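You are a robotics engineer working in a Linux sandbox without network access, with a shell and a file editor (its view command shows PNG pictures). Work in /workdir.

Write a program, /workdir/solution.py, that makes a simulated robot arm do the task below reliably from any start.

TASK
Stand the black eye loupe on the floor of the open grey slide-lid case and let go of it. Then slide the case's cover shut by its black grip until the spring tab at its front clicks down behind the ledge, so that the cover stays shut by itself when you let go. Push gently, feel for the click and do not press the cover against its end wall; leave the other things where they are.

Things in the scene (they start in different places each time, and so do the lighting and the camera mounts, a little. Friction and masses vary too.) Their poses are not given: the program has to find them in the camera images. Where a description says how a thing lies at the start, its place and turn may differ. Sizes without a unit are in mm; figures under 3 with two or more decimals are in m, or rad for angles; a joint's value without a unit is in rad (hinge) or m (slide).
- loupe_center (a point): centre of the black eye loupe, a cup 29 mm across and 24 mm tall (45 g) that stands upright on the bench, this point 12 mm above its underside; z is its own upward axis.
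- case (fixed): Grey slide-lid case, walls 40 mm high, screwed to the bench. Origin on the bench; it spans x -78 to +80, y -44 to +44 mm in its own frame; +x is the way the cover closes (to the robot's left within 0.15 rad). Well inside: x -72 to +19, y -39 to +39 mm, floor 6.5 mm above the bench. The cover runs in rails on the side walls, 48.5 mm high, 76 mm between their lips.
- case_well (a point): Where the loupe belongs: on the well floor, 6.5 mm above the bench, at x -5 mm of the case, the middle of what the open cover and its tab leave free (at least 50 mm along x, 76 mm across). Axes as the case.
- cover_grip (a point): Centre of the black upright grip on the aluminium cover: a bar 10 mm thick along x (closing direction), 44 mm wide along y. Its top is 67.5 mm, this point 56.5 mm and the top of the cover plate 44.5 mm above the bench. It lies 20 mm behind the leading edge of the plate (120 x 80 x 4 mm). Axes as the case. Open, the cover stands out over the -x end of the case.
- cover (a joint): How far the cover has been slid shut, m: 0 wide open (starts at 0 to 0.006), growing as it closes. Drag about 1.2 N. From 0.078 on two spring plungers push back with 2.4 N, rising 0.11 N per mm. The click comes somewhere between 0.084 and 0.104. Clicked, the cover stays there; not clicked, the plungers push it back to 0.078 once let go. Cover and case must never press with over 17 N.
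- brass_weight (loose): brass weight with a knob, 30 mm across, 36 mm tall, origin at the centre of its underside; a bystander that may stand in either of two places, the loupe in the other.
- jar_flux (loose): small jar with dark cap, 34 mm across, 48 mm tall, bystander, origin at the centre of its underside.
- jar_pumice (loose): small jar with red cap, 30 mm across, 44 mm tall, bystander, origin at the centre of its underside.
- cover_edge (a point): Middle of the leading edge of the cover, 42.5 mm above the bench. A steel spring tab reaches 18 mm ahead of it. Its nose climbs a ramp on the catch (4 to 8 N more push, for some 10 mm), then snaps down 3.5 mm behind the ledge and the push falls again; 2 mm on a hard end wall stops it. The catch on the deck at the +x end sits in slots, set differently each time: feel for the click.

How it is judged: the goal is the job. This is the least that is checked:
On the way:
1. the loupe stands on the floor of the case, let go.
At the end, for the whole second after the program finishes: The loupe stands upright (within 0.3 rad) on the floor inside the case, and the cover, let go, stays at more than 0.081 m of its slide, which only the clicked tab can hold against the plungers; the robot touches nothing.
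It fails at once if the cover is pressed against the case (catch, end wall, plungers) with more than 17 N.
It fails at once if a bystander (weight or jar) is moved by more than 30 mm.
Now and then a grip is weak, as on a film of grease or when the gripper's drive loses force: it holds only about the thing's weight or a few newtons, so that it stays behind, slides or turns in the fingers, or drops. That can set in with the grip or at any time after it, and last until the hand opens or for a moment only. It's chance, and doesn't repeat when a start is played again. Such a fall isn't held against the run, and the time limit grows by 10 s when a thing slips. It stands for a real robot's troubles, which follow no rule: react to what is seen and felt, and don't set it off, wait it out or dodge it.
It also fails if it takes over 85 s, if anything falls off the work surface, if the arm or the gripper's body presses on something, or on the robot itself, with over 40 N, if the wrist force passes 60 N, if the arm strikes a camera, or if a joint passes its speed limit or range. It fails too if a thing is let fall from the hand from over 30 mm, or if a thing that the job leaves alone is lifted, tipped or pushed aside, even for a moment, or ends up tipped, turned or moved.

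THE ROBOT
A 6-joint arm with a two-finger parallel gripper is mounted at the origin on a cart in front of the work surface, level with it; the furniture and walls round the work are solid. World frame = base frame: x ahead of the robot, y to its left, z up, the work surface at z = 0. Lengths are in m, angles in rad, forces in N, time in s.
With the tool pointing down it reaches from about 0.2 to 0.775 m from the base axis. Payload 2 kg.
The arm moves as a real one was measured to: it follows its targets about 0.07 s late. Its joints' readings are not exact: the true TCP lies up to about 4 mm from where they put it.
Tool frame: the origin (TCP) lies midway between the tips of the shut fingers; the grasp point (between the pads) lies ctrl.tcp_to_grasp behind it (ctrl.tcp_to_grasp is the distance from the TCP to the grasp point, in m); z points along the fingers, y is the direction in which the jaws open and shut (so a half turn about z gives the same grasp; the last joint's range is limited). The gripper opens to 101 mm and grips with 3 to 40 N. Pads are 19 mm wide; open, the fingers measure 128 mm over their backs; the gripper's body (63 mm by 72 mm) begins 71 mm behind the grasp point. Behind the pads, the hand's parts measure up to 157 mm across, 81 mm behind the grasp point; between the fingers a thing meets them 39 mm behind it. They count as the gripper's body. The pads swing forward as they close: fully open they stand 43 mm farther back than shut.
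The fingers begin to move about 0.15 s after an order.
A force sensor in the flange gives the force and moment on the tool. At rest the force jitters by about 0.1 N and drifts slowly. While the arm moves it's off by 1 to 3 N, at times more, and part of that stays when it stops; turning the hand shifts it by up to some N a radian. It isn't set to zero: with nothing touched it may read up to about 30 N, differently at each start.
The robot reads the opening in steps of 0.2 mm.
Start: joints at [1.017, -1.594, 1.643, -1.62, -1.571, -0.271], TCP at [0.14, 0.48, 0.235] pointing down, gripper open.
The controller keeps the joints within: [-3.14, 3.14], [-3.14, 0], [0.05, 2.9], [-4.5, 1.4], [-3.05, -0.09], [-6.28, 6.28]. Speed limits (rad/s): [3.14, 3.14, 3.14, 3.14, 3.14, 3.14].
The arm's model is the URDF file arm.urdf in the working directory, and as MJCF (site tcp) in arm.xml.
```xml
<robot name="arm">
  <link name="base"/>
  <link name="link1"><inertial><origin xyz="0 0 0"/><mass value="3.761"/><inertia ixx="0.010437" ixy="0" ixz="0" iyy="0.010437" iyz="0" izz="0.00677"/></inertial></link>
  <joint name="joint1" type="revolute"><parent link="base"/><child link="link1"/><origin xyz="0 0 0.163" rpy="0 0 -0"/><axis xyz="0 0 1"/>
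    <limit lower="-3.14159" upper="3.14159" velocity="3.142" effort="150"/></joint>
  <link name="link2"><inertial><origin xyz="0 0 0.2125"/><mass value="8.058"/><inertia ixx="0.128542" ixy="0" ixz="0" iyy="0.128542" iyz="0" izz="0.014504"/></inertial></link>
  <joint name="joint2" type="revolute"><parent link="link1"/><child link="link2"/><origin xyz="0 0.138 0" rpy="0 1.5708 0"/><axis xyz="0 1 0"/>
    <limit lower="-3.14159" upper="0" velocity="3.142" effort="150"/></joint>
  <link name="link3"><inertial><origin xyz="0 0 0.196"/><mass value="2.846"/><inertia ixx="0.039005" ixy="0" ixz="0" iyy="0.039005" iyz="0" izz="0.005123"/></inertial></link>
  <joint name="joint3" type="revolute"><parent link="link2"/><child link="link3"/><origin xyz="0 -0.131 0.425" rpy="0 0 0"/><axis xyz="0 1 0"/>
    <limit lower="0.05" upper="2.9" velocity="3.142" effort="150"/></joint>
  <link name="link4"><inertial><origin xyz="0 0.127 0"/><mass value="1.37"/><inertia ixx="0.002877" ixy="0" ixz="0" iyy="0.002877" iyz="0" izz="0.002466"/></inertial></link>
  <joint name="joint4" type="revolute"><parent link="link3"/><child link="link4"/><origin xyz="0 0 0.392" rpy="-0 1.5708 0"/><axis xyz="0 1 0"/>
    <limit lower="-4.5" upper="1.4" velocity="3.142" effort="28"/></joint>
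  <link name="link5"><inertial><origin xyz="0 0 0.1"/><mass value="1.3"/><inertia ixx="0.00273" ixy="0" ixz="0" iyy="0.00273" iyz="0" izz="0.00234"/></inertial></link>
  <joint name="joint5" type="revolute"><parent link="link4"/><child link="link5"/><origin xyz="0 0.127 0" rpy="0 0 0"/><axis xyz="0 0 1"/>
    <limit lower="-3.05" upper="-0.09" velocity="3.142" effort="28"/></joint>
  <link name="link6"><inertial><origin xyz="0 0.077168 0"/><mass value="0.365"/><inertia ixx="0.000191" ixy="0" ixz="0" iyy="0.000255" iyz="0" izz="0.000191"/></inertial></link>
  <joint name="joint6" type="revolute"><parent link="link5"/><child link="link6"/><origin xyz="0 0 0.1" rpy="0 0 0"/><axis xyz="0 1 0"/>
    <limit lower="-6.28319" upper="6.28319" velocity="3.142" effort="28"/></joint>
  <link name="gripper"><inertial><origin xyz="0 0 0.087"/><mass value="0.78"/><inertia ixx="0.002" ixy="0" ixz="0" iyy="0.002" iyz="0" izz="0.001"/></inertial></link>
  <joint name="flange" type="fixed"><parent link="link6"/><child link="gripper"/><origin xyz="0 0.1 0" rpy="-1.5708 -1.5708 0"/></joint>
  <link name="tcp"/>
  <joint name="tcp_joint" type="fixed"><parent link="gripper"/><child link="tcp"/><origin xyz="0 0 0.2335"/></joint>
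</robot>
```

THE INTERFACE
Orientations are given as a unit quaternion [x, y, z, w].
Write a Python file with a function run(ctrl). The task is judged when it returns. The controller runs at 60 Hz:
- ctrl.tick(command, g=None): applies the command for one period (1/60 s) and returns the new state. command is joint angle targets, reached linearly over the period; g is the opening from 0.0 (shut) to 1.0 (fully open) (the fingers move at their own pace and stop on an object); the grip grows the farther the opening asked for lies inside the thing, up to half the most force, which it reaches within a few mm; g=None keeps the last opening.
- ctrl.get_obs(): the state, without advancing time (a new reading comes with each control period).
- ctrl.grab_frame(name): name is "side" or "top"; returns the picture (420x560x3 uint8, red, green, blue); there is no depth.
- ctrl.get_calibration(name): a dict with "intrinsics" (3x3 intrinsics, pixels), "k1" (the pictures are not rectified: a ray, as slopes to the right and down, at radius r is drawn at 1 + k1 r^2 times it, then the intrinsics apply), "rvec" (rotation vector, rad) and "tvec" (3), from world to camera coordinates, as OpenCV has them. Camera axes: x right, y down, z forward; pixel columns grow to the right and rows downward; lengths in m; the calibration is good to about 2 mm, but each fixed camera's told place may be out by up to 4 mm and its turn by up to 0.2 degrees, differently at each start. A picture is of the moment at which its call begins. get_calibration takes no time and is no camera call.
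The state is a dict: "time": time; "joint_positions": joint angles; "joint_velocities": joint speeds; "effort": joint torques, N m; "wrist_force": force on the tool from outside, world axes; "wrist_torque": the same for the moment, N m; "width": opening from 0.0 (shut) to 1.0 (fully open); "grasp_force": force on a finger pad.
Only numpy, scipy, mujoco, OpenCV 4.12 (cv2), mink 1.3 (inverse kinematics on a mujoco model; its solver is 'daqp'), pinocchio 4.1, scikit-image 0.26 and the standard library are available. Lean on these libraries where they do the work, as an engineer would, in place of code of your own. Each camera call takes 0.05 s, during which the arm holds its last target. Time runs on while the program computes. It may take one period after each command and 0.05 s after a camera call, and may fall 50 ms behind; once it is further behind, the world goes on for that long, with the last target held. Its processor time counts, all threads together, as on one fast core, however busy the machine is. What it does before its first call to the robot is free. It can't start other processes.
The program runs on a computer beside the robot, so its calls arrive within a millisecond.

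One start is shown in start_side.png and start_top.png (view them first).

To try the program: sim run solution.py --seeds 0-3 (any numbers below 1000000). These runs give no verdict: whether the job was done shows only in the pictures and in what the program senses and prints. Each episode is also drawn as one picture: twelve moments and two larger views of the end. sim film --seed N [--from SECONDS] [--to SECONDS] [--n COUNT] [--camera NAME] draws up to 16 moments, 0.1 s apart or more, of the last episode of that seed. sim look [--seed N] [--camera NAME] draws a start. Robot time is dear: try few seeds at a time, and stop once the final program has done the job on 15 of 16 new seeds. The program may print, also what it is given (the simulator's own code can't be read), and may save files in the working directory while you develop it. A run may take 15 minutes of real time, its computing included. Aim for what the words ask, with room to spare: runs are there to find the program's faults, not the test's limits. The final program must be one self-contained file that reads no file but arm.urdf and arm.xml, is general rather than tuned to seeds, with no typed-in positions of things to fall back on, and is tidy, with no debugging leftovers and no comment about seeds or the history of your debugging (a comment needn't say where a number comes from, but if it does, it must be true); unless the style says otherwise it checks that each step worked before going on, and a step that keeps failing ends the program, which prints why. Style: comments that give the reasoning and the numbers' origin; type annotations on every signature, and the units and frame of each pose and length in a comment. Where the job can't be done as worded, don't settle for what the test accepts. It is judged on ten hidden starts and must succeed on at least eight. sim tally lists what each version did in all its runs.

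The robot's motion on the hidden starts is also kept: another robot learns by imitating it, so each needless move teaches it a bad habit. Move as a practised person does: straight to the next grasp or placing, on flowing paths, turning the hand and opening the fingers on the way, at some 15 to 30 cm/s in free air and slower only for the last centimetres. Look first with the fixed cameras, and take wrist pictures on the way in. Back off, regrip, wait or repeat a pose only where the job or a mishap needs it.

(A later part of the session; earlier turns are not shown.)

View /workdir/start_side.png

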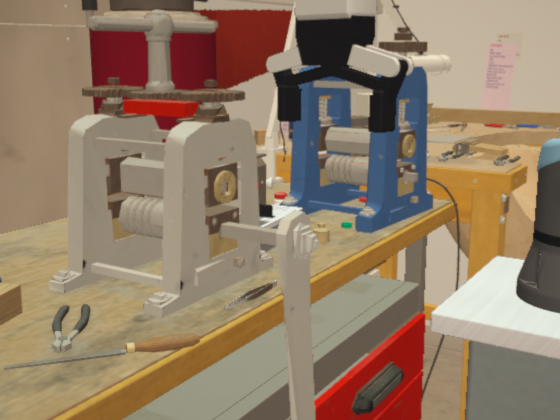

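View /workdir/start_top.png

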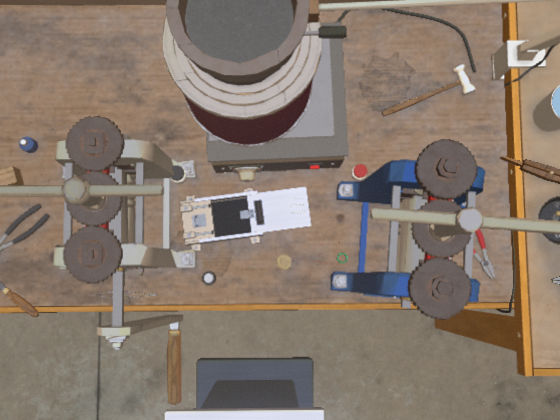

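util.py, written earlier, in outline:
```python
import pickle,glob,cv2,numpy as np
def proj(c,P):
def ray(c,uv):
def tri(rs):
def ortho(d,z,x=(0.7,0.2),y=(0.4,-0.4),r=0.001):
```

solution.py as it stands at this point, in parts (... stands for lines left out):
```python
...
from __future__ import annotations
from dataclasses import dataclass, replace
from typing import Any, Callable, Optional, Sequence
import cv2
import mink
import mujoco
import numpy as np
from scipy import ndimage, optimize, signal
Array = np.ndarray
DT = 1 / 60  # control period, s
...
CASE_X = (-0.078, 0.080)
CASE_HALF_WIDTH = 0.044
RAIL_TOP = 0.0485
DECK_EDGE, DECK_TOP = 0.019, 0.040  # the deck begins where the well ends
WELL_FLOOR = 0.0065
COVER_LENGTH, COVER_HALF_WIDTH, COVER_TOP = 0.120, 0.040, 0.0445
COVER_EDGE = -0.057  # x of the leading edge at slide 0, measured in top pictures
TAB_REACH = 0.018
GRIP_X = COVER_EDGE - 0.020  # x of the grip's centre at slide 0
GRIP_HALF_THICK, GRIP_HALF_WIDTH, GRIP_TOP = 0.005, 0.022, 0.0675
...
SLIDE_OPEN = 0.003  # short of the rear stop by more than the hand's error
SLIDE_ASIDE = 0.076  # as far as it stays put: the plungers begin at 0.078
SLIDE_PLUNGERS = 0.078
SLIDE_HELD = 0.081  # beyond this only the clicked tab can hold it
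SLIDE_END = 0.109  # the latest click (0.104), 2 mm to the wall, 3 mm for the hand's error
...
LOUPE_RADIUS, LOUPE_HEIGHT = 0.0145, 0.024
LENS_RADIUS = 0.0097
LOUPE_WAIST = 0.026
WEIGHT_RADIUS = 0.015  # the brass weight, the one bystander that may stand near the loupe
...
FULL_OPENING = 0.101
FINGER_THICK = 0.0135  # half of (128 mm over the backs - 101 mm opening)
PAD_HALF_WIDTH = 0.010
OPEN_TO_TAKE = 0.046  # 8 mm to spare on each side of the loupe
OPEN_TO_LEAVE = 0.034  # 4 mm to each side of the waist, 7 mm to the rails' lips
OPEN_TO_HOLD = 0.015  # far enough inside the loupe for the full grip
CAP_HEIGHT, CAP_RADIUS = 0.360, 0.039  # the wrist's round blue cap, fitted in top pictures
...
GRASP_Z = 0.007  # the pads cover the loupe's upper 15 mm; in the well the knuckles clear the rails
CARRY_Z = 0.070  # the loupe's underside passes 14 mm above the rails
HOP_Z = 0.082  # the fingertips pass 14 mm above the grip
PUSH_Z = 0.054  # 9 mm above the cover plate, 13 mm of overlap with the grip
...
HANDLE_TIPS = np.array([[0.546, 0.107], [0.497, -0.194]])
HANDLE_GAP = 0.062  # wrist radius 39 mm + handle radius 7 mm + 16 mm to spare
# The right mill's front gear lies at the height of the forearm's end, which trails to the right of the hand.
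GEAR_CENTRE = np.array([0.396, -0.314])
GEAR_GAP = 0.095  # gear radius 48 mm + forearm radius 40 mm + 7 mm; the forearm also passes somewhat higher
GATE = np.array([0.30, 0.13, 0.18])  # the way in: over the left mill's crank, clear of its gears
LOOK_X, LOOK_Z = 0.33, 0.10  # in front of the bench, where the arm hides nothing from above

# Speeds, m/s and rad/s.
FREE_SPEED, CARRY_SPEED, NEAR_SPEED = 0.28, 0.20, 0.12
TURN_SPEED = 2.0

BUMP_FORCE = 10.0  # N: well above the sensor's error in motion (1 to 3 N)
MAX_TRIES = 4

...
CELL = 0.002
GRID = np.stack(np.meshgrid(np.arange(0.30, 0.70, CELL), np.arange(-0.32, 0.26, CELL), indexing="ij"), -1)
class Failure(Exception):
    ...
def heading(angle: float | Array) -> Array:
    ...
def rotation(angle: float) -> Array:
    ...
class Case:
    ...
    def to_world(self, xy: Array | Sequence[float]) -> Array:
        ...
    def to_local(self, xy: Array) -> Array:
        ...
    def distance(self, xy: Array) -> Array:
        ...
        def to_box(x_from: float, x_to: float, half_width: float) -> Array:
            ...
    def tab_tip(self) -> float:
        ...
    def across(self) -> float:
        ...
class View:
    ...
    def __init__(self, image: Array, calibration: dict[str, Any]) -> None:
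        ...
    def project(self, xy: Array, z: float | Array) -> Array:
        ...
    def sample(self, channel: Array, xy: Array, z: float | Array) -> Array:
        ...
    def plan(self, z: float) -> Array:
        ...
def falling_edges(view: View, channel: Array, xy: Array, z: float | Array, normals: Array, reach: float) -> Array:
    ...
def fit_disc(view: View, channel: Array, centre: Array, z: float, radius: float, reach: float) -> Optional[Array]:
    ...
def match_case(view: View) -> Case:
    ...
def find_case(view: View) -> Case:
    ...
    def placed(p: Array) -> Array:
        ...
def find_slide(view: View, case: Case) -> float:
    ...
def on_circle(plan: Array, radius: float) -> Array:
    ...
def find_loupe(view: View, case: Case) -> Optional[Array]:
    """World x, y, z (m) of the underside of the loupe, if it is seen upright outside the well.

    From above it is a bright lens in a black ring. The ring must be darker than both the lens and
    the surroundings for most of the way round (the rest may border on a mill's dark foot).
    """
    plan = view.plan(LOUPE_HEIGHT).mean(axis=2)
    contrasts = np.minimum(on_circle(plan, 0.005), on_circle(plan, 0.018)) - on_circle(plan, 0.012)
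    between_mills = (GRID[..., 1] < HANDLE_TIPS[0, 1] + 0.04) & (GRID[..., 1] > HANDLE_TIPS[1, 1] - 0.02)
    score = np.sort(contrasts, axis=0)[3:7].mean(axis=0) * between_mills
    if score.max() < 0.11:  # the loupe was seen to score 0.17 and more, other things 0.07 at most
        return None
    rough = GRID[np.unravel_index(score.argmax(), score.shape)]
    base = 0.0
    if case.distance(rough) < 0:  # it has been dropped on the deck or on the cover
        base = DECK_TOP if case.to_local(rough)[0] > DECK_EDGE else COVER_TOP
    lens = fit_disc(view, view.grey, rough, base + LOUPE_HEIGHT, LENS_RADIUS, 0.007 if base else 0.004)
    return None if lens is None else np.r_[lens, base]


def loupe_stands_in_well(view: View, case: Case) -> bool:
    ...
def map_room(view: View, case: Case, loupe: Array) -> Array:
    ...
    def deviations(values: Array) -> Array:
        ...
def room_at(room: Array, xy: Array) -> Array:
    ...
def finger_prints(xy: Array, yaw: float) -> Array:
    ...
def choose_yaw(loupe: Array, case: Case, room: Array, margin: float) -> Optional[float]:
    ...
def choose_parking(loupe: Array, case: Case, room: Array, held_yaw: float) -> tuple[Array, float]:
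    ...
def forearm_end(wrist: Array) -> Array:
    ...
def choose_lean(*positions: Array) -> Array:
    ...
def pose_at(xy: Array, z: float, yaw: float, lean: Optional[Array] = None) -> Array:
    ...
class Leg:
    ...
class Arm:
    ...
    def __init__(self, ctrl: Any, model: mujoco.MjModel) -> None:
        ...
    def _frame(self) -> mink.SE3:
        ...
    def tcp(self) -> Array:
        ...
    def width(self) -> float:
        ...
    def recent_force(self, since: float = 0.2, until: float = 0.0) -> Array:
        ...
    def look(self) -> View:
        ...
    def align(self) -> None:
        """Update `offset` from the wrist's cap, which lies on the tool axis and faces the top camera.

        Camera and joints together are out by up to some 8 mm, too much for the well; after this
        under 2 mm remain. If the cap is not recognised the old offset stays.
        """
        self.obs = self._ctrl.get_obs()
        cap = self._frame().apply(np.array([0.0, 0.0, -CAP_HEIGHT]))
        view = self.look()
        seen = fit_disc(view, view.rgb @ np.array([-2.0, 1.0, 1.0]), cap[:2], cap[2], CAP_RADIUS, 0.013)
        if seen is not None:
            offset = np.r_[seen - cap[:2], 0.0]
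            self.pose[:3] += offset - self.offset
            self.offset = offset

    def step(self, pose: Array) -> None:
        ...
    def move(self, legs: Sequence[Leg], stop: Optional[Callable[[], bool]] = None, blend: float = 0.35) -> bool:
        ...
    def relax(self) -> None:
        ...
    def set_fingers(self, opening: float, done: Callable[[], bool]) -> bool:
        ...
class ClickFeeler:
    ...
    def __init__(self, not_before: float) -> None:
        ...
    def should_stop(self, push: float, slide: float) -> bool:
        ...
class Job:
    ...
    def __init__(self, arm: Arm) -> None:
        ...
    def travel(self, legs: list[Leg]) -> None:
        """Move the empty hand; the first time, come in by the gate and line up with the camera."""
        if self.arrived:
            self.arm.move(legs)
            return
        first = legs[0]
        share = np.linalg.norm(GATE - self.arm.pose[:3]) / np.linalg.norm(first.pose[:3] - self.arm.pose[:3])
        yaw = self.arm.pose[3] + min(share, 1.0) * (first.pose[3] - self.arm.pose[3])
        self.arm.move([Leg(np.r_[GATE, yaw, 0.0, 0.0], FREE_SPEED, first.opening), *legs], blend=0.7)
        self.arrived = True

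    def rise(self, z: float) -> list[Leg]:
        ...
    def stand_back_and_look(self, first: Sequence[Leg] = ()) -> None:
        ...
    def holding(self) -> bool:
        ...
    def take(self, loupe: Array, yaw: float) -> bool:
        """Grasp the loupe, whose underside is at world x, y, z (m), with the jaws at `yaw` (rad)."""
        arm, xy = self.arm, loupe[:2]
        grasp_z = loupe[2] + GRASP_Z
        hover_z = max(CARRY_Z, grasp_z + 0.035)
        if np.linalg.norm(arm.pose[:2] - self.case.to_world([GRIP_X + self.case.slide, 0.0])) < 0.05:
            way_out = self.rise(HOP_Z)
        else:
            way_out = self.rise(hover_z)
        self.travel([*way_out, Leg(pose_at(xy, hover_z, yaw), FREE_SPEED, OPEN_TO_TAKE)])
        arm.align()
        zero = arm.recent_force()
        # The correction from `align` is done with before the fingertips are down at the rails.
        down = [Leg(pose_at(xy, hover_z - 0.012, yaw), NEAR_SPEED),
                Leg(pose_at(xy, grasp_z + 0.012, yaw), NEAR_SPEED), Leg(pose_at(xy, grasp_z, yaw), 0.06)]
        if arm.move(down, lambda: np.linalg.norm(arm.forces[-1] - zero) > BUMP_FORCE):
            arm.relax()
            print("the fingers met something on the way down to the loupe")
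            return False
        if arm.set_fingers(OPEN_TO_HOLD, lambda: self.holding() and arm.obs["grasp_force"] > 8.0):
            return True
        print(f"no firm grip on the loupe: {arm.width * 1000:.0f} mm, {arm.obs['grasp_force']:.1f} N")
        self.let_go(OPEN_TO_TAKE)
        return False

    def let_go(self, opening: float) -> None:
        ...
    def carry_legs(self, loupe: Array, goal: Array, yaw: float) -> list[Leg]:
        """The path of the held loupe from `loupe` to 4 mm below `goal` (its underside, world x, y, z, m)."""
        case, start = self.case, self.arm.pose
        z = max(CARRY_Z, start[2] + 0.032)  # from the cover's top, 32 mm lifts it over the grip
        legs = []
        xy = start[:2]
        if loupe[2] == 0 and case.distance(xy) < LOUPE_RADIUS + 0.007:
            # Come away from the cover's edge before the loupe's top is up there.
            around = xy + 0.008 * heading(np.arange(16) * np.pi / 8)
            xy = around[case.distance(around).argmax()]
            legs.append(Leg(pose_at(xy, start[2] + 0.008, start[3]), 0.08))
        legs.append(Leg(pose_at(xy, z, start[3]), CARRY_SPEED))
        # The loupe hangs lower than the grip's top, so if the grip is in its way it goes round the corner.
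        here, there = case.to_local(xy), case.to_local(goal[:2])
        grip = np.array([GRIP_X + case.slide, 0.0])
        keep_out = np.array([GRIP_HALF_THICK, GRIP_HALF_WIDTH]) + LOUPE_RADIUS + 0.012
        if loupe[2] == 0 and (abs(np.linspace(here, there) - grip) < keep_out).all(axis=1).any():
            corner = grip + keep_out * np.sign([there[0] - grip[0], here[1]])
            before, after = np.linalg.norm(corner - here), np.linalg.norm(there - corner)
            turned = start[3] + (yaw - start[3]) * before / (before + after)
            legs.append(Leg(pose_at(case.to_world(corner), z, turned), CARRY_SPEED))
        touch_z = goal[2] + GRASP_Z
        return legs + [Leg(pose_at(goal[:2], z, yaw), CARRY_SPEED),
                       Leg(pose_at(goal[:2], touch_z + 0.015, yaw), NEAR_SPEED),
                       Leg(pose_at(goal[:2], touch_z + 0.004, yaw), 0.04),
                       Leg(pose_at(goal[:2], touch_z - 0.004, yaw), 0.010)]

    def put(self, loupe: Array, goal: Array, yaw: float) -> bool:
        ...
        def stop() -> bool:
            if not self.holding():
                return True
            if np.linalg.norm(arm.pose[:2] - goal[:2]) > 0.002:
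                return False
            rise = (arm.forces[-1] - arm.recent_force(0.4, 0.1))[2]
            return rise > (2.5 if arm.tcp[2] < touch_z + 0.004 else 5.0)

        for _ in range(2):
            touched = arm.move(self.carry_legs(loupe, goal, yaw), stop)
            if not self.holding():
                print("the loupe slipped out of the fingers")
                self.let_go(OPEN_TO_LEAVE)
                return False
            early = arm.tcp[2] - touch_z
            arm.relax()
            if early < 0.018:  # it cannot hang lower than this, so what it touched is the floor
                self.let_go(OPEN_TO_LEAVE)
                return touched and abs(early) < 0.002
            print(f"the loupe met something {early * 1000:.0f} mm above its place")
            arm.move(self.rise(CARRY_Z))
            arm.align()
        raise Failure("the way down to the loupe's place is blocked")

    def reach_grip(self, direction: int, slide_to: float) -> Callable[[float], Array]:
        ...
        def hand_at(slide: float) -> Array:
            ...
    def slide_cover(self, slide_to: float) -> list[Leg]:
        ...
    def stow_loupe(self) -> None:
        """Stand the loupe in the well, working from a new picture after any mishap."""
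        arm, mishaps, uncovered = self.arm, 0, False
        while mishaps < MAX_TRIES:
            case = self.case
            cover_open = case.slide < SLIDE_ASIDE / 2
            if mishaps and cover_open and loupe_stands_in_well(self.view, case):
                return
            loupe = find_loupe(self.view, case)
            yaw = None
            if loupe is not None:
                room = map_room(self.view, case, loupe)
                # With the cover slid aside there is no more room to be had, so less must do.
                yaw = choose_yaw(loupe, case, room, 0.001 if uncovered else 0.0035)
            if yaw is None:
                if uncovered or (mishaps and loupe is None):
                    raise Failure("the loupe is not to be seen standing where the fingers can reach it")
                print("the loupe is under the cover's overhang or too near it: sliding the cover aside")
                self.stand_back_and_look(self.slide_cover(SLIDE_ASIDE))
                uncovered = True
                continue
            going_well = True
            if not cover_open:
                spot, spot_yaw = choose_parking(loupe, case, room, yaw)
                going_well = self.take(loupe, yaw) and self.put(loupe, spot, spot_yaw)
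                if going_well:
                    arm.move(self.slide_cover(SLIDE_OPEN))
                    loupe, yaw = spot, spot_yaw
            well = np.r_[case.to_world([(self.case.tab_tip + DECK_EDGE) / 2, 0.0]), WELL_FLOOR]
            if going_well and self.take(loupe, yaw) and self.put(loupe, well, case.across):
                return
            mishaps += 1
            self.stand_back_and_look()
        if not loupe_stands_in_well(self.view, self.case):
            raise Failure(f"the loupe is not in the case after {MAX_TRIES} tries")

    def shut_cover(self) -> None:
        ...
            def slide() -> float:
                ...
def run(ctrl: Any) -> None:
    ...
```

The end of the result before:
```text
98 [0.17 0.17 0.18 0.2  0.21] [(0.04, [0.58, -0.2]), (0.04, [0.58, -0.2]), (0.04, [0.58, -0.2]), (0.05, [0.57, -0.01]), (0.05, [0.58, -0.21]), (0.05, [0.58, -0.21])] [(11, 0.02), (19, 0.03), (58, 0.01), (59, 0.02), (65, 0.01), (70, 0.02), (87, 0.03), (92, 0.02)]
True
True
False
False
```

```bash
cd /workdir; cat > ed.py <<'E'
s=open('solution.py').read()
def rep(a,b):
    global s
    assert s.count(a)==1,(s.count(a),a);s=s.replace(a,b)
rep("other things 0.07 at most","other things 0.05 at most")
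rep("    if case.distance(rough) < 0:  # it has been dropped on the deck or on the cover","    if case.distance(rough) < -0.005:  # this far in it shows only if it was dropped on the deck or the cover")
rep('''        if np.linalg.norm(arm.pose[:2] - self.case.to_world([GRIP_X + self.case.slide, 0.0])) < 0.05:
            way_out = self.rise(HOP_Z)
        else:
            way_out = self.rise(hover_z)
        self.travel([*way_out, ''','''        self.travel([*self.rise(HOP_Z), ''')
rep("z = max(CARRY_Z, start[2] + 0.032)","z = max(CARRY_Z, loupe[2] + GRASP_Z + 0.032)")
rep('''            arm.move(self.rise(CARRY_Z))
            arm.align()
''','''            arm.move(self.rise(CARRY_Z))
            arm.align()
            loupe = goal  # the next try starts from right above it
''')
rep("the first time, come in by the gate and line up with the camera.","the first time, come in by GATE, turning and closing on the way.")
rep("under 2 mm remain","about 2 mm remain")
rep("the loupe is under the cover's overhang or too near it: sliding","the loupe is hidden from above or too near the cover: sliding")
rep('''                print("the loupe slipped out of the fingers")
''','''                print("the loupe slipped out of the fingers")
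''')
rep('''                self.let_go(OPEN_TO_LEAVE)
                return touched and abs(early) < 0.002
''','''                self.let_go(OPEN_TO_LEAVE)
                if touched and abs(early) < 0.002:
                    return True
                print(f"the loupe was set down {early * 1000:+.0f} mm from the expected height")
                return False
''')
rep("# Speeds, m/s and rad/s.","# Speeds, m/s and rad/s: brisk in free air, slower with the loupe and close to things.")
open('solution.py','w').write(s)
E
python ed.py; cat solution.py tail.py > dev.py; sim run dev.py --seeds 49-49 | grep -v offset;  python - <<'E'
from util import *
import os
fs=sorted(glob.glob('logs/*.pk'),key=os.path.getmtime);P=[]
for f in (fs[-1],'logs/14143.pk'):
    e=pickle.load(open(f,'rb'));t=e['L'][:,0];B=e['B'];v=np.linalg.norm(np.gradient(B,t,axis=0),axis=1);P.append(('speed, z',t,[v,B[:,2]]))
plot(P,'p.png')
o=[]
for f in fs[-26:]:
    L=pickle.load(open(f,'rb'))['L'];g=2*L[:,17]*(L[:,16]<.02);i=np.where(g>6.6)[0]
    if len(i)==0:continue
    j=np.where((g[1:]<2.5)&(g[:-1]>3)&(np.arange(len(g)-1)>g.argmax()))[0][0];o.append((round(g.max(),1),round(g[j+1:].max(),1)))
print([(float(a),float(b)) for a,b in o])
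E
sed -n '/^class Job/,$p' solution.py
```

View /workdir/p.png

```text
seed 49: ran (13.34 s, 0.07 s of it while the program computed)
  peaks (forces smoothed over 0.04 s; joint_speed as a share of its limit): {'wrist_N': 12.04, 'joint_speed': 0.33}
  printed:
      t4.3 take [433.4, 67.9, 0.0] yaw 0.04 True case [500.0, -50.9]
      t6.9 put True early -0.5
      stop at 82.8 peak 10.7 max 12.2 [ 6.8  7.1  6.8  7.2  3.2 -0.5  3.1  4.7]
    done: the cover stays shut at 83.5 mm
      trackerr 0.7 at 11.8; Fmax 13.1 at 10.2
      log 13771
seed 49 drawn, picture: /workdir/pics/film_105_49.png
1 run
[(10.5, 4.7), (11.1, 8.6), (10.2, 5.3), (11.7, 5.7), (13.1, 5.1), (14.3, 5.8), (11.2, 5.5), (10.1, 4.2), (12.1, 4.7), (9.9, 4.0), (12.7, 5.8), (13.0, 5.7), (10.9, 4.3), (9.3, 3.4), (11.4, 5.2), (12.7, 5.8), (9.4, 3.8), (11.0, 5.1), (12.6, 5.9), (9.3, 4.7), (9.3, 3.5), (11.5, 4.9), (10.4, 3.6), (10.8, 8.8), (11.8, 6.1), (11.4, 4.4)]
class Job:
    """The steps of the task."""

    def __init__(self, arm: Arm) -> None:
        self.arm = arm
        self.view = arm.look()  # the latest picture taken with the arm out of the way
        self.case = find_case(self.view)
        self.arrived = False  # whether the hand has come in between the mills

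    def travel(self, legs: list[Leg]) -> None:
        """Move the empty hand; the first time, come in by GATE, turning and closing on the way."""
        if self.arrived:
            self.arm.move(legs)
            return
        first = legs[0]
        share = np.linalg.norm(GATE - self.arm.pose[:3]) / np.linalg.norm(first.pose[:3] - self.arm.pose[:3])
        yaw = self.arm.pose[3] + min(share, 1.0) * (first.pose[3] - self.arm.pose[3])
        self.arm.move([Leg(np.r_[GATE, yaw, 0.0, 0.0], FREE_SPEED, first.opening), *legs], blend=0.7)
        self.arrived = True

    def rise(self, z: float) -> list[Leg]:
        """The leg that lifts the hand straight up to height z (m), if it is lower."""
        pose = self.arm.pose
        return [Leg(np.r_[pose[:2], z, pose[3:]], CARRY_SPEED)] if pose[2] < z else []

    def stand_back_and_look(self, first: Sequence[Leg] = ()) -> None:
        """After the legs `first`, take the hand out from under the camera and take a new picture."""
        pose = first[-1].pose if first else self.arm.pose
        up = np.r_[pose[:2], max(pose[2], HOP_Z), pose[3:]]
        back = pose_at(np.array([LOOK_X, np.clip(pose[1], -0.10, 0.05)]), LOOK_Z, pose[3])
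        self.arm.move([*first, Leg(up, CARRY_SPEED), Leg(back, FREE_SPEED)])
        self.view = self.arm.look()

    def holding(self) -> bool:
        """Whether the fingers stand as far apart as the loupe is wide."""
        return LOUPE_WAIST - 0.003 < self.arm.width < 2 * LOUPE_RADIUS + 0.002

    def take(self, loupe: Array, yaw: float) -> bool:
        """Grasp the loupe, whose underside is at world x, y, z (m), with the jaws at `yaw` (rad)."""
        arm, xy = self.arm, loupe[:2]
        grasp_z = loupe[2] + GRASP_Z
        hover_z = max(CARRY_Z, grasp_z + 0.035)
        self.travel([*self.rise(HOP_Z), Leg(pose_at(xy, hover_z, yaw), FREE_SPEED, OPEN_TO_TAKE)])
        arm.align()
        zero = arm.recent_force()
        # The correction from `align` is done with before the fingertips are down at the rails.
        down = [Leg(pose_at(xy, hover_z - 0.012, yaw), NEAR_SPEED),
                Leg(pose_at(xy, grasp_z + 0.012, yaw), NEAR_SPEED), Leg(pose_at(xy, grasp_z, yaw), 0.06)]
        if arm.move(down, lambda: np.linalg.norm(arm.forces[-1] - zero) > BUMP_FORCE):
            arm.relax()
            print("the fingers met something on the way down to the loupe")
            return False
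        if arm.set_fingers(OPEN_TO_HOLD, lambda: self.holding() and arm.obs["grasp_force"] > 8.0):
            return True
        print(f"no firm grip on the loupe: {arm.width * 1000:.0f} mm, {arm.obs['grasp_force']:.1f} N")
        self.let_go(OPEN_TO_TAKE)
        return False

    def let_go(self, opening: float) -> None:
        """Open the fingers to `opening` (m)."""
        if not self.arm.set_fingers(opening, lambda: self.arm.width > opening - 0.003):
            raise Failure("the fingers do not open")

    def carry_legs(self, loupe: Array, goal: Array, yaw: float) -> list[Leg]:
        """The path of the held loupe from `loupe` to 4 mm below `goal` (its underside, world x, y, z, m)."""
        case, start = self.case, self.arm.pose
        z = max(CARRY_Z, loupe[2] + GRASP_Z + 0.032)  # from the cover's top, 32 mm lifts it over the grip
        legs = []
        xy = start[:2]
        if loupe[2] == 0 and case.distance(xy) < LOUPE_RADIUS + 0.007:
            # Come away from the cover's edge before the loupe's top is up there.
            around = xy + 0.008 * heading(np.arange(16) * np.pi / 8)
            xy = around[case.distance(around).argmax()]
            legs.append(Leg(pose_at(xy, start[2] + 0.008, start[3]), 0.08))
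        legs.append(Leg(pose_at(xy, z, start[3]), CARRY_SPEED))
        # The loupe hangs lower than the grip's top, so if the grip is in its way it goes round the corner.
        here, there = case.to_local(xy), case.to_local(goal[:2])
        grip = np.array([GRIP_X + case.slide, 0.0])
        keep_out = np.array([GRIP_HALF_THICK, GRIP_HALF_WIDTH]) + LOUPE_RADIUS + 0.012
        if loupe[2] == 0 and (abs(np.linspace(here, there) - grip) < keep_out).all(axis=1).any():
            corner = grip + keep_out * np.sign([there[0] - grip[0], here[1]])
            before, after = np.linalg.norm(corner - here), np.linalg.norm(there - corner)
            turned = start[3] + (yaw - start[3]) * before / (before + after)
            legs.append(Leg(pose_at(case.to_world(corner), z, turned), CARRY_SPEED))
        touch_z = goal[2] + GRASP_Z
        return legs + [Leg(pose_at(goal[:2], z, yaw), CARRY_SPEED),
                       Leg(pose_at(goal[:2], touch_z + 0.015, yaw), NEAR_SPEED),
                       Leg(pose_at(goal[:2], touch_z + 0.004, yaw), 0.04),
                       Leg(pose_at(goal[:2], touch_z - 0.004, yaw), 0.010)]

    def put(self, loupe: Array, goal: Array, yaw: float) -> bool:
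        """Carry the loupe from `loupe` to `goal` (its underside, world x, y, z, m) and let go.

        True if the floor was felt at the right height with the loupe still in the fingers: had it
        slid or turned in them it would have touched early.
        """
        arm, touch_z = self.arm, goal[2] + GRASP_Z

        def stop() -> bool:
            if not self.holding():
                return True
            if np.linalg.norm(arm.pose[:2] - goal[:2]) > 0.002:
                return False
            rise = (arm.forces[-1] - arm.recent_force(0.4, 0.1))[2]
            return rise > (2.5 if arm.tcp[2] < touch_z + 0.004 else 5.0)

        for _ in range(2):
            touched = arm.move(self.carry_legs(loupe, goal, yaw), stop)
            if not self.holding():
                print("the loupe slipped out of the fingers")
                self.let_go(OPEN_TO_LEAVE)
                return False
            early = arm.tcp[2] - touch_z
            arm.relax()
            if early < 0.018:  # it cannot hang lower than this, so what it touched is the floor
                self.let_go(OPEN_TO_LEAVE)
                if touched and abs(early) < 0.002:
                    return True
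                print(f"the loupe was set down {early * 1000:+.0f} mm from the expected height")
                return False
            print(f"the loupe met something {early * 1000:.0f} mm above its place")
            arm.move(self.rise(CARRY_Z))
            arm.align()
            loupe = goal  # the next try starts from right above it
        raise Failure("the way down to the loupe's place is blocked")

    def reach_grip(self, direction: int, slide_to: float) -> Callable[[float], Array]:
        """Bring the shut fingertips down 8 mm from the grip, to push it along `direction` (+1 shuts).

        Pushing needs no friction and cannot strain the rails, as a clamped grip would. Returns the
        hand pose as a function of the cover's slide (m).
        """
        arm, case = self.arm, self.case
        standoff = GRIP_HALF_THICK + PAD_HALF_WIDTH
        lean = choose_lean(*(case.to_world([GRIP_X + slide - direction * standoff, 0.0])
                             for slide in (case.slide - direction * 0.008, slide_to)))
        tilt = direction * lean @ heading(case.yaw) / CAP_HEIGHT
        z = PUSH_Z + PAD_HALF_WIDTH * abs(tilt)  # a leaning fingertip's corner hangs lower
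        standoff += (GRIP_TOP - z) * max(tilt, 0.0)  # leaning forwards it meets the grip's top edge first

        def hand_at(slide: float) -> Array:
            return pose_at(case.to_world([GRIP_X + slide - direction * standoff, 0.0]), z, case.across, lean)

        ready = hand_at(case.slide - direction * 0.008)
        above = np.r_[ready[:2], HOP_Z, ready[3:]]
        legs = [*self.rise(HOP_Z), Leg(above, CARRY_SPEED if self.arrived else FREE_SPEED, 0.0)]
        if not self.arrived:
            self.travel(legs)
            arm.align()
            legs = []
        zero = arm.recent_force()
        if arm.move([*legs, Leg(ready, 0.08)],
                    lambda: arm.width < 0.002 and np.linalg.norm(arm.forces[-1] - zero) > BUMP_FORCE):
            arm.relax()
            raise Failure("the fingers met something on the way down beside the grip")
        return hand_at

    def slide_cover(self, slide_to: float) -> list[Leg]:
        """Slide the free-running cover to `slide_to` (m); returns the leg that comes off the grip."""
        arm = self.arm
        direction = 1 if slide_to > self.case.slide else -1
        hand_at = self.reach_grip(direction, slide_to)
        zero, axis = arm.recent_force(), direction * np.r_[heading(self.case.yaw), 0.0]
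        legs = [Leg(hand_at(slide_to - direction * 0.008), 0.10), Leg(hand_at(slide_to), 0.025)]
        if arm.move(legs, lambda: (zero - arm.forces[-1]) @ axis > 7.0):  # it takes 1.2 N; the ramp may add some
            arm.relax()
        short = (hand_at(slide_to)[:3] - arm.tcp) @ axis
        if short > 0.006:
            raise Failure(f"the cover sticks {short * 1000:.0f} mm short of where it should slide")
        self.case = replace(self.case, slide=slide_to - direction * short)
        return [Leg(hand_at(self.case.slide - direction * 0.005), 0.06)]

    def stow_loupe(self) -> None:
        """Stand the loupe in the well, working from a new picture after any mishap."""
        arm, mishaps, uncovered = self.arm, 0, False
        while mishaps < MAX_TRIES:
            case = self.case
            cover_open = case.slide < SLIDE_ASIDE / 2
            if mishaps and cover_open and loupe_stands_in_well(self.view, case):
                return
            loupe = find_loupe(self.view, case)
            yaw = None
            if loupe is not None:
                room = map_room(self.view, case, loupe)
                # With the cover slid aside there is no more room to be had, so less must do.
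                yaw = choose_yaw(loupe, case, room, 0.001 if uncovered else 0.0035)
            if yaw is None:
                if uncovered or (mishaps and loupe is None):
                    raise Failure("the loupe is not to be seen standing where the fingers can reach it")
                print("the loupe is hidden from above or too near the cover: sliding the cover aside")
                self.stand_back_and_look(self.slide_cover(SLIDE_ASIDE))
                uncovered = True
                continue
            going_well = True
            if not cover_open:
                spot, spot_yaw = choose_parking(loupe, case, room, yaw)
                going_well = self.take(loupe, yaw) and self.put(loupe, spot, spot_yaw)
                if going_well:
                    arm.move(self.slide_cover(SLIDE_OPEN))
                    loupe, yaw = spot, spot_yaw
            well = np.r_[case.to_world([(self.case.tab_tip + DECK_EDGE) / 2, 0.0]), WELL_FLOOR]
            if going_well and self.take(loupe, yaw) and self.put(loupe, well, case.across):
                return
            mishaps += 1
            self.stand_back_and_look()
        if not loupe_stands_in_well(self.view, self.case):
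            raise Failure(f"the loupe is not in the case after {MAX_TRIES} tries")

    def shut_cover(self) -> None:
        """Push the cover until it clicks, let go, and see that it stays."""
        arm, axis = self.arm, np.r_[heading(self.case.yaw), 0.0]
        not_before = SLIDE_HELD
        for _ in range(MAX_TRIES):
            hand_at = self.reach_grip(1, SLIDE_END)
            zero, open_at, feeler = arm.recent_force(), hand_at(0.0)[:3], ClickFeeler(not_before)

            def slide() -> float:
                return (arm.tcp - open_at) @ axis

            # The ramp begins at 0.072 at the earliest and its crest at 0.080. At 7 mm/s the arm's lag
            # and spring carry the cover 1 mm past the click, half the way to the wall.
            stages = ((0.066, 0.10), (0.077, 0.025), (SLIDE_END, 0.007))
            legs = [Leg(hand_at(to), speed) for to, speed in stages if to > self.case.slide - 0.005]
            arm.move(legs, lambda: feeler.should_stop((zero - arm.forces[-1]) @ axis, slide()))
            arm.relax()
            not_before = slide() + 0.002
            self.stand_back_and_look([Leg(hand_at(slide() - 0.008), 0.05)])
            self.case = replace(self.case, slide=find_slide(self.view, self.case))
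            if self.case.slide > SLIDE_HELD:
                print(f"done: the cover stays shut at {self.case.slide * 1000:.1f} mm")
                return
            print(f"the cover came back to {self.case.slide * 1000:.1f} mm")
        raise Failure(f"the tab has not clicked after {MAX_TRIES} pushes")


def run(ctrl: Any) -> None:
    """Do the task, or print why it had to be given up."""
    model = mujoco.MjModel.from_xml_path("arm.xml")
    try:
        job = Job(Arm(ctrl, model))
        job.stow_loupe()
        job.shut_cover()
    except Failure as failure:
        print(f"giving up: {failure}")
```

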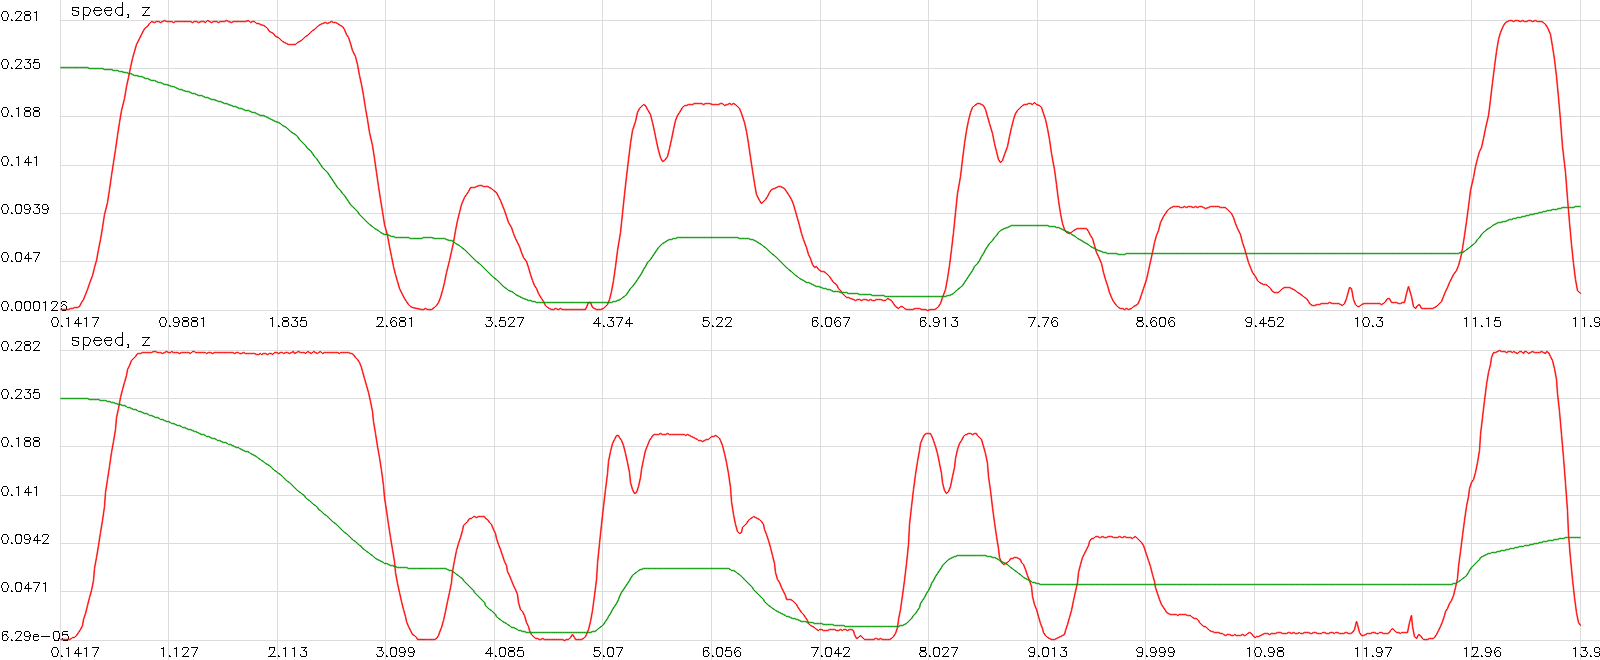

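```bash
cd /workdir; sim run solution.py --seeds 200-215 | grep -v -e 'printed:'; sim tally | tail -8
```

```text
seed 200: ran (16.44 s, 0.09 s of it while the program computed)
  peaks (forces smoothed over 0.04 s; joint_speed as a share of its limit): {'wrist_N': 12.28, 'joint_speed': 0.3}
    done: the cover stays shut at 100.3 mm
seed 201: ran (15.04 s, 0.09 s of it while the program computed)
  peaks (forces smoothed over 0.04 s; joint_speed as a share of its limit): {'wrist_N': 10.55, 'joint_speed': 0.28}
    done: the cover stays shut at 87.8 mm
seed 202: ran (15.56 s, 0.09 s of it while the program computed)
  peaks (forces smoothed over 0.04 s; joint_speed as a share of its limit): {'wrist_N': 10.99, 'joint_speed': 0.49}
    done: the cover stays shut at 97.3 mm
seed 203: ran (16.3 s, 0.08 s of it while the program computed)
  peaks (forces smoothed over 0.04 s; joint_speed as a share of its limit): {'wrist_N': 10.5, 'joint_speed': 0.31}
    done: the cover stays shut at 97.5 mm
seed 204: ran (33.64 s, 0.24 s of it while the program computed)
  peaks (forces smoothed over 0.04 s; joint_speed as a share of its limit): {'wrist_N': 11.09, 'joint_speed': 0.57}
    the loupe is hidden from above or too near the cover: sliding the cover aside
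    the loupe was set down +4 mm from the expected height
    done: the cover stays shut at 96.3 mm
seed 205: ran (15.29 s, 0.09 s of it while the program computed)
  peaks (forces smoothed over 0.04 s; joint_speed as a share of its limit): {'wrist_N': 12.41, 'joint_speed': 0.41}
    done: the cover stays shut at 92.8 mm
seed 206: ran (14.38 s, 0.1 s of it while the program computed)
  peaks (forces smoothed over 0.04 s; joint_speed as a share of its limit): {'wrist_N': 10.6, 'joint_speed': 0.32}
    done: the cover stays shut at 88.8 mm
seed 207: ran (15.08 s, 0.08 s of it while the program computed)
  peaks (forces smoothed over 0.04 s; joint_speed as a share of its limit): {'wrist_N': 12.16, 'joint_speed': 0.39}
    done: the cover stays shut at 93.0 mm
seed 208: ran (15.37 s, 0.09 s of it while the program computed)
  peaks (forces smoothed over 0.04 s; joint_speed as a share of its limit): {'wrist_N': 14.09, 'joint_speed': 0.33}
    done: the cover stays shut at 95.5 mm
seed 209: ran (16.29 s, 0.09 s of it while the program computed)
  peaks (forces smoothed over 0.04 s; joint_speed as a share of its limit): {'wrist_N': 10.78, 'joint_speed': 0.35}
    the loupe was set down -4 mm from the expected height
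    done: the cover stays shut at 87.5 mm
seed 210: ran (14.05 s, 0.1 s of it while the program computed)
  peaks (forces smoothed over 0.04 s; joint_speed as a share of its limit): {'wrist_N': 9.42, 'joint_speed': 0.33}
    done: the cover stays shut at 86.5 mm
seed 211: ran (28.81 s, 0.24 s of it while the program computed)
  peaks (forces smoothed over 0.04 s; joint_speed as a share of its limit): {'wrist_N': 11.04, 'joint_speed': 0.32}
    the loupe is hidden from above or too near the cover: sliding the cover aside
    done: the cover stays shut at 94.0 mm
seed 212: ran (16.22 s, 0.09 s of it while the program computed)
  peaks (forces smoothed over 0.04 s; joint_speed as a share of its limit): {'wrist_N': 10.5, 'joint_speed': 0.34}
    the loupe was set down +3 mm from the expected height
    done: the cover stays shut at 92.3 mm
seed 213: ran (14.18 s, 0.08 s of it while the program computed)
  peaks (forces smoothed over 0.04 s; joint_speed as a share of its limit): {'wrist_N': 12.31, 'joint_speed': 0.31}
    done: the cover stays shut at 88.0 mm
seed 214: ran (16.16 s, 0.09 s of it while the program computed)
  peaks (forces smoothed over 0.04 s; joint_speed as a share of its limit): {'wrist_N': 13.61, 'joint_speed': 0.37}
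    done: the cover stays shut at 98.8 mm
seed 215: ran (15.9 s, 0.08 s of it while the program computed)
  peaks (forces smoothed over 0.04 s; joint_speed as a share of its limit): {'wrist_N': 11.68, 'joint_speed': 0.32}
    done: the cover stays shut at 94.0 mm
seed 200 drawn, picture: /workdir/pics/film_121_200.png
seed 201 drawn, picture: /workdir/pics/film_121_201.png
seed 202 drawn, picture: /workdir/pics/film_121_202.png
seed 203 drawn, picture: /workdir/pics/film_121_203.png
seed 204 drawn, picture: /workdir/pics/film_121_204.png
seed 205 drawn, picture: /workdir/pics/film_121_205.png
seed 206 drawn, picture: /workdir/pics/film_121_206.png
seed 207 drawn, picture: /workdir/pics/film_121_207.png
seed 208 drawn, picture: /workdir/pics/film_121_208.png
seed 209 drawn, picture: /workdir/pics/film_121_209.png
seed 210 drawn, picture: /workdir/pics/film_121_210.png
seed 211 drawn, picture: /workdir/pics/film_121_211.png
seed 212 drawn, picture: /workdir/pics/film_121_212.png
seed 213 drawn, picture: /workdir/pics/film_121_213.png
seed 214 drawn, picture: /workdir/pics/film_121_214.png
seed 215 drawn, picture: /workdir/pics/film_121_215.png
16 run
version 8, drop.py: 1 runs, on seeds 7; peak wrist force 10 N, highest fall 0 mm, largest shift of a thing to be left alone 0 mm
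version 9, drop.py: 1 runs, on seeds 8; peak wrist force 6 N, highest fall 12 mm, largest shift of a thing to be left alone 0 mm
version 10, drop.py: 1 runs, on seeds 9; peak wrist force 9 N, highest fall 36 mm, largest shift of a thing to be left alone 0 mm
version 11, drop.py: 1 runs, on seeds 10; peak wrist force 10 N, highest fall 42 mm, largest shift of a thing to be left alone 0 mm
version 12, dev.py: 16 runs, on seeds 100-115; peak wrist force 14 N, highest fall 0 mm, largest shift of a thing to be left alone 0 mm
version 13, dev.py: 9 runs, on seeds 2,9,13,15,28,32,51,55,114; peak wrist force 15 N, highest fall 0 mm, largest shift of a thing to be left alone 0 mm
version 14, dev.py: 1 runs, on seeds 49; peak wrist force 12 N, highest fall 0 mm, largest shift of a thing to be left alone 0 mm
version 15, solution.py as it stands: 16 runs, on seeds 200-215; peak wrist force 14 N, highest fall 0 mm, largest shift of a thing to be left alone 0 mm
```

```bash
cd /workdir; python - <<'E'
import cv2,numpy as np,subprocess,re
T=[cv2.resize(cv2.imread(f'pics/film_121_{s}.png')[830:1010,150:400],None,fx=1.8,fy=1.8) for s in range(200,216)]
cv2.imwrite('m0.png',np.vstack([np.hstack(T[i:i+4]) for i in range(0,16,4)]))
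E
sim film --seed 209 --from 6.5 --to 11.5 --n 12 --camera top; sim film --seed 204 --from 5 --to 30 --n 16 --camera top
```

View /workdir/m0.png

```text
picture: /workdir/pics/part_1_209.png
picture: /workdir/pics/part_2_204.png
```

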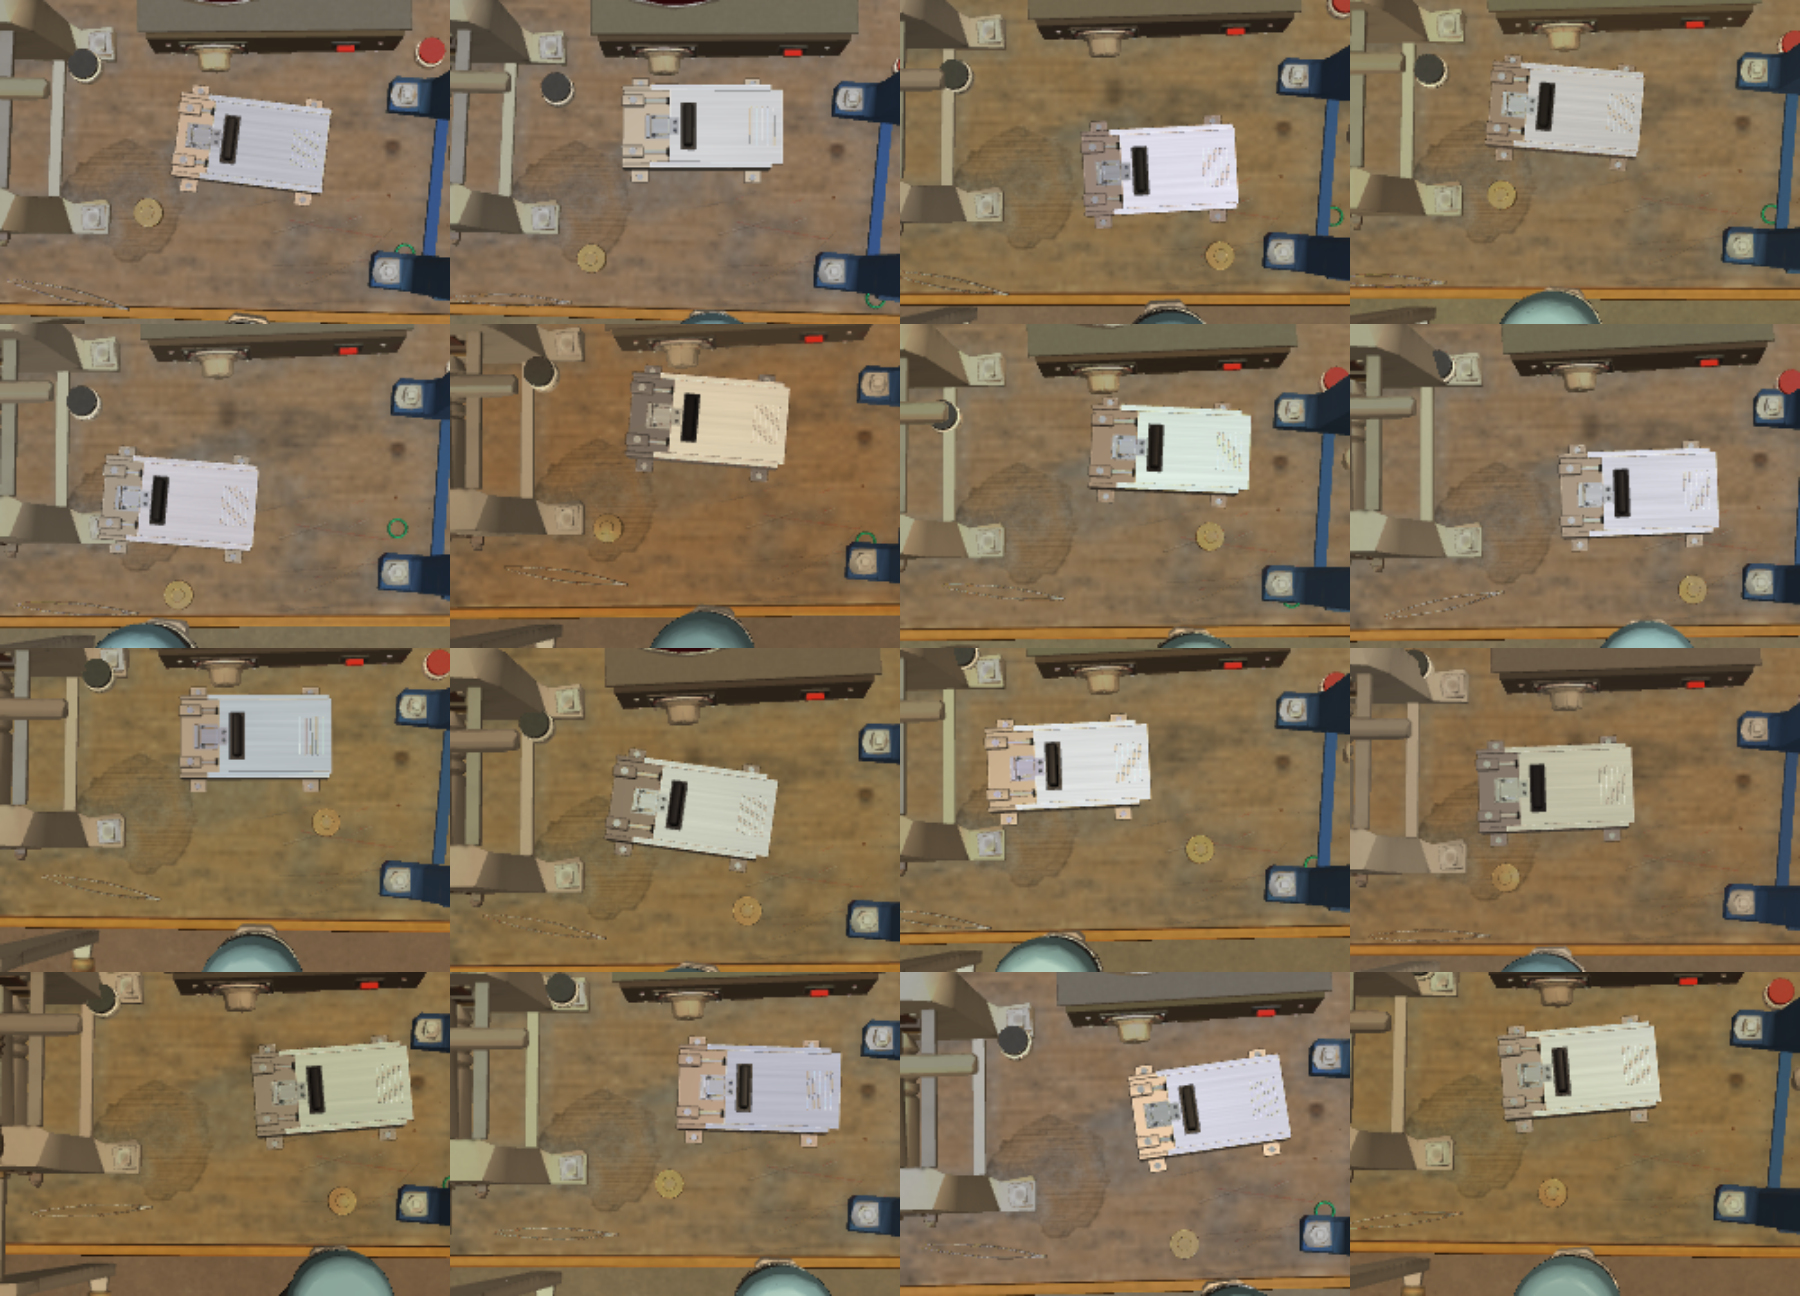

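View /workdir/pics/part_1_209.png

View /workdir/pics/part_2_204.png

```bash
cd /workdir; mkdir -p scratch; mv cap.py dev.py drop.py ed.py exp1.py geo.py hook.py last.py mont.py off.py probe.py t.py tail.py tr.py util.py vis.py data logs a.png b.png m0.png m1.png ms.png o.png p.png z.png scratch/; rm -rf __pycache__; ls; sim tally | head -8; grep -n -i -e seed -e debug solution.py
```

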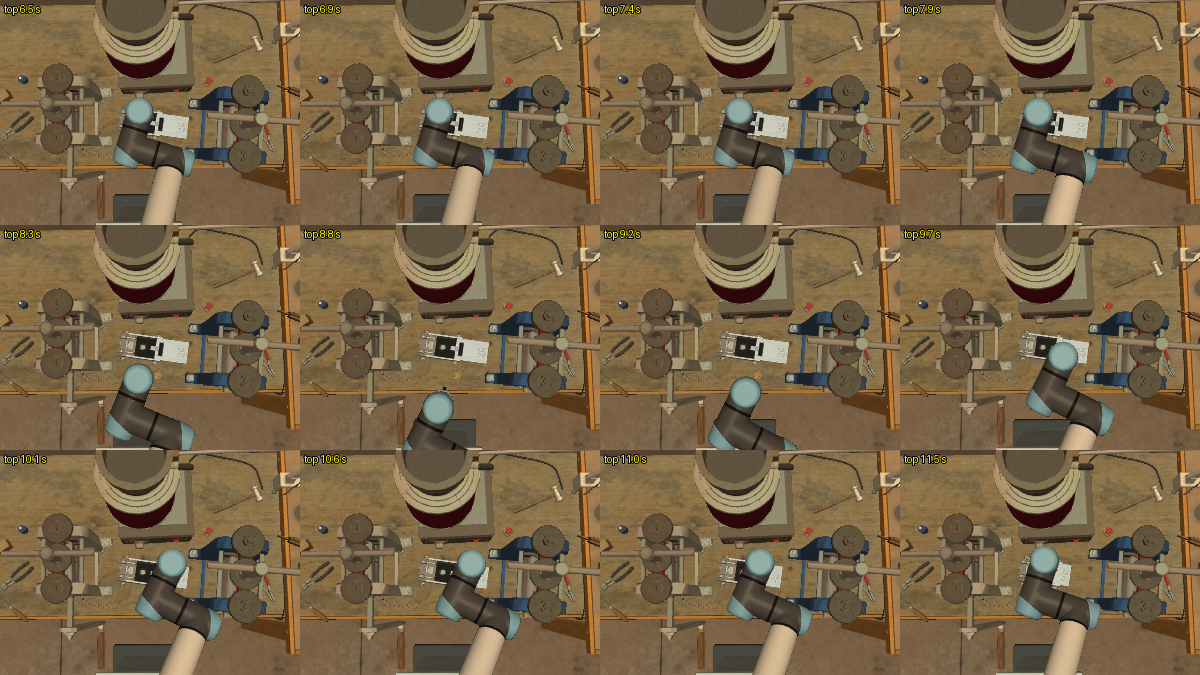

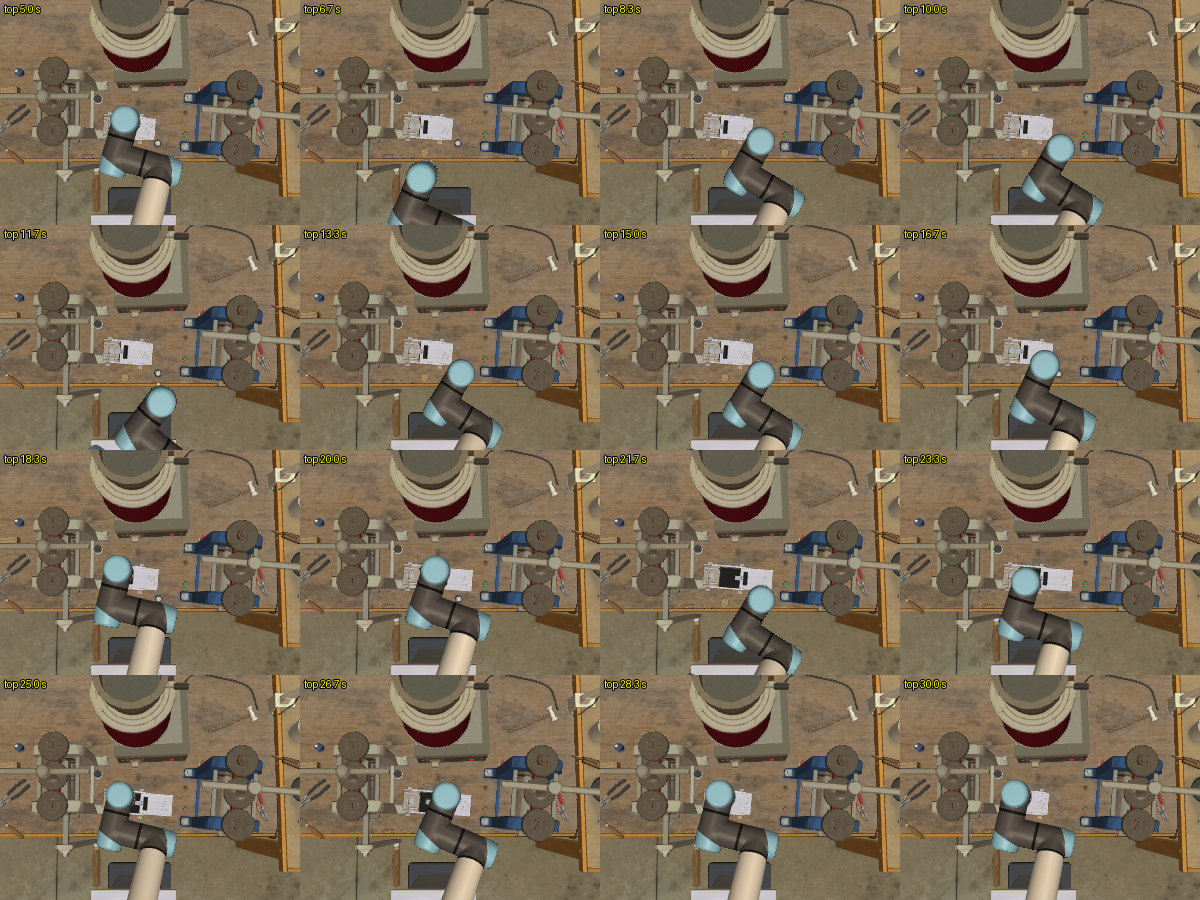

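```text
arm.urdf
arm.xml
pics
scratch
solution.py
start_side.png
start_top.png
versions 1-3: 65 runs
version 4, dev.py: 4 runs, on seeds 0-3; peak wrist force 14 N, highest fall 0 mm, largest shift of a thing to be left alone 0 mm
version 5, dev.py: 4 runs, on seeds 1,11,20,58; peak wrist force 13 N, highest fall 0 mm, largest shift of a thing to be left alone 0 mm
version 6, drop.py: 1 runs, on seeds 4; peak wrist force 12 N, highest fall 2 mm, largest shift of a thing to be left alone 0 mm
version 7, drop.py: 1 runs, on seeds 6; peak wrist force 9 N, highest fall 35 mm, largest shift of a thing to be left alone 0 mm
version 8, drop.py: 1 runs, on seeds 7; peak wrist force 10 N, highest fall 0 mm, largest shift of a thing to be left alone 0 mm
version 9, drop.py: 1 runs, on seeds 8; peak wrist force 6 N, highest fall 12 mm, largest shift of a thing to be left alone 0 mm
version 10, drop.py: 1 runs, on seeds 9; peak wrist force 9 N, highest fall 36 mm, largest shift of a thing to be left alone 0 mm
```

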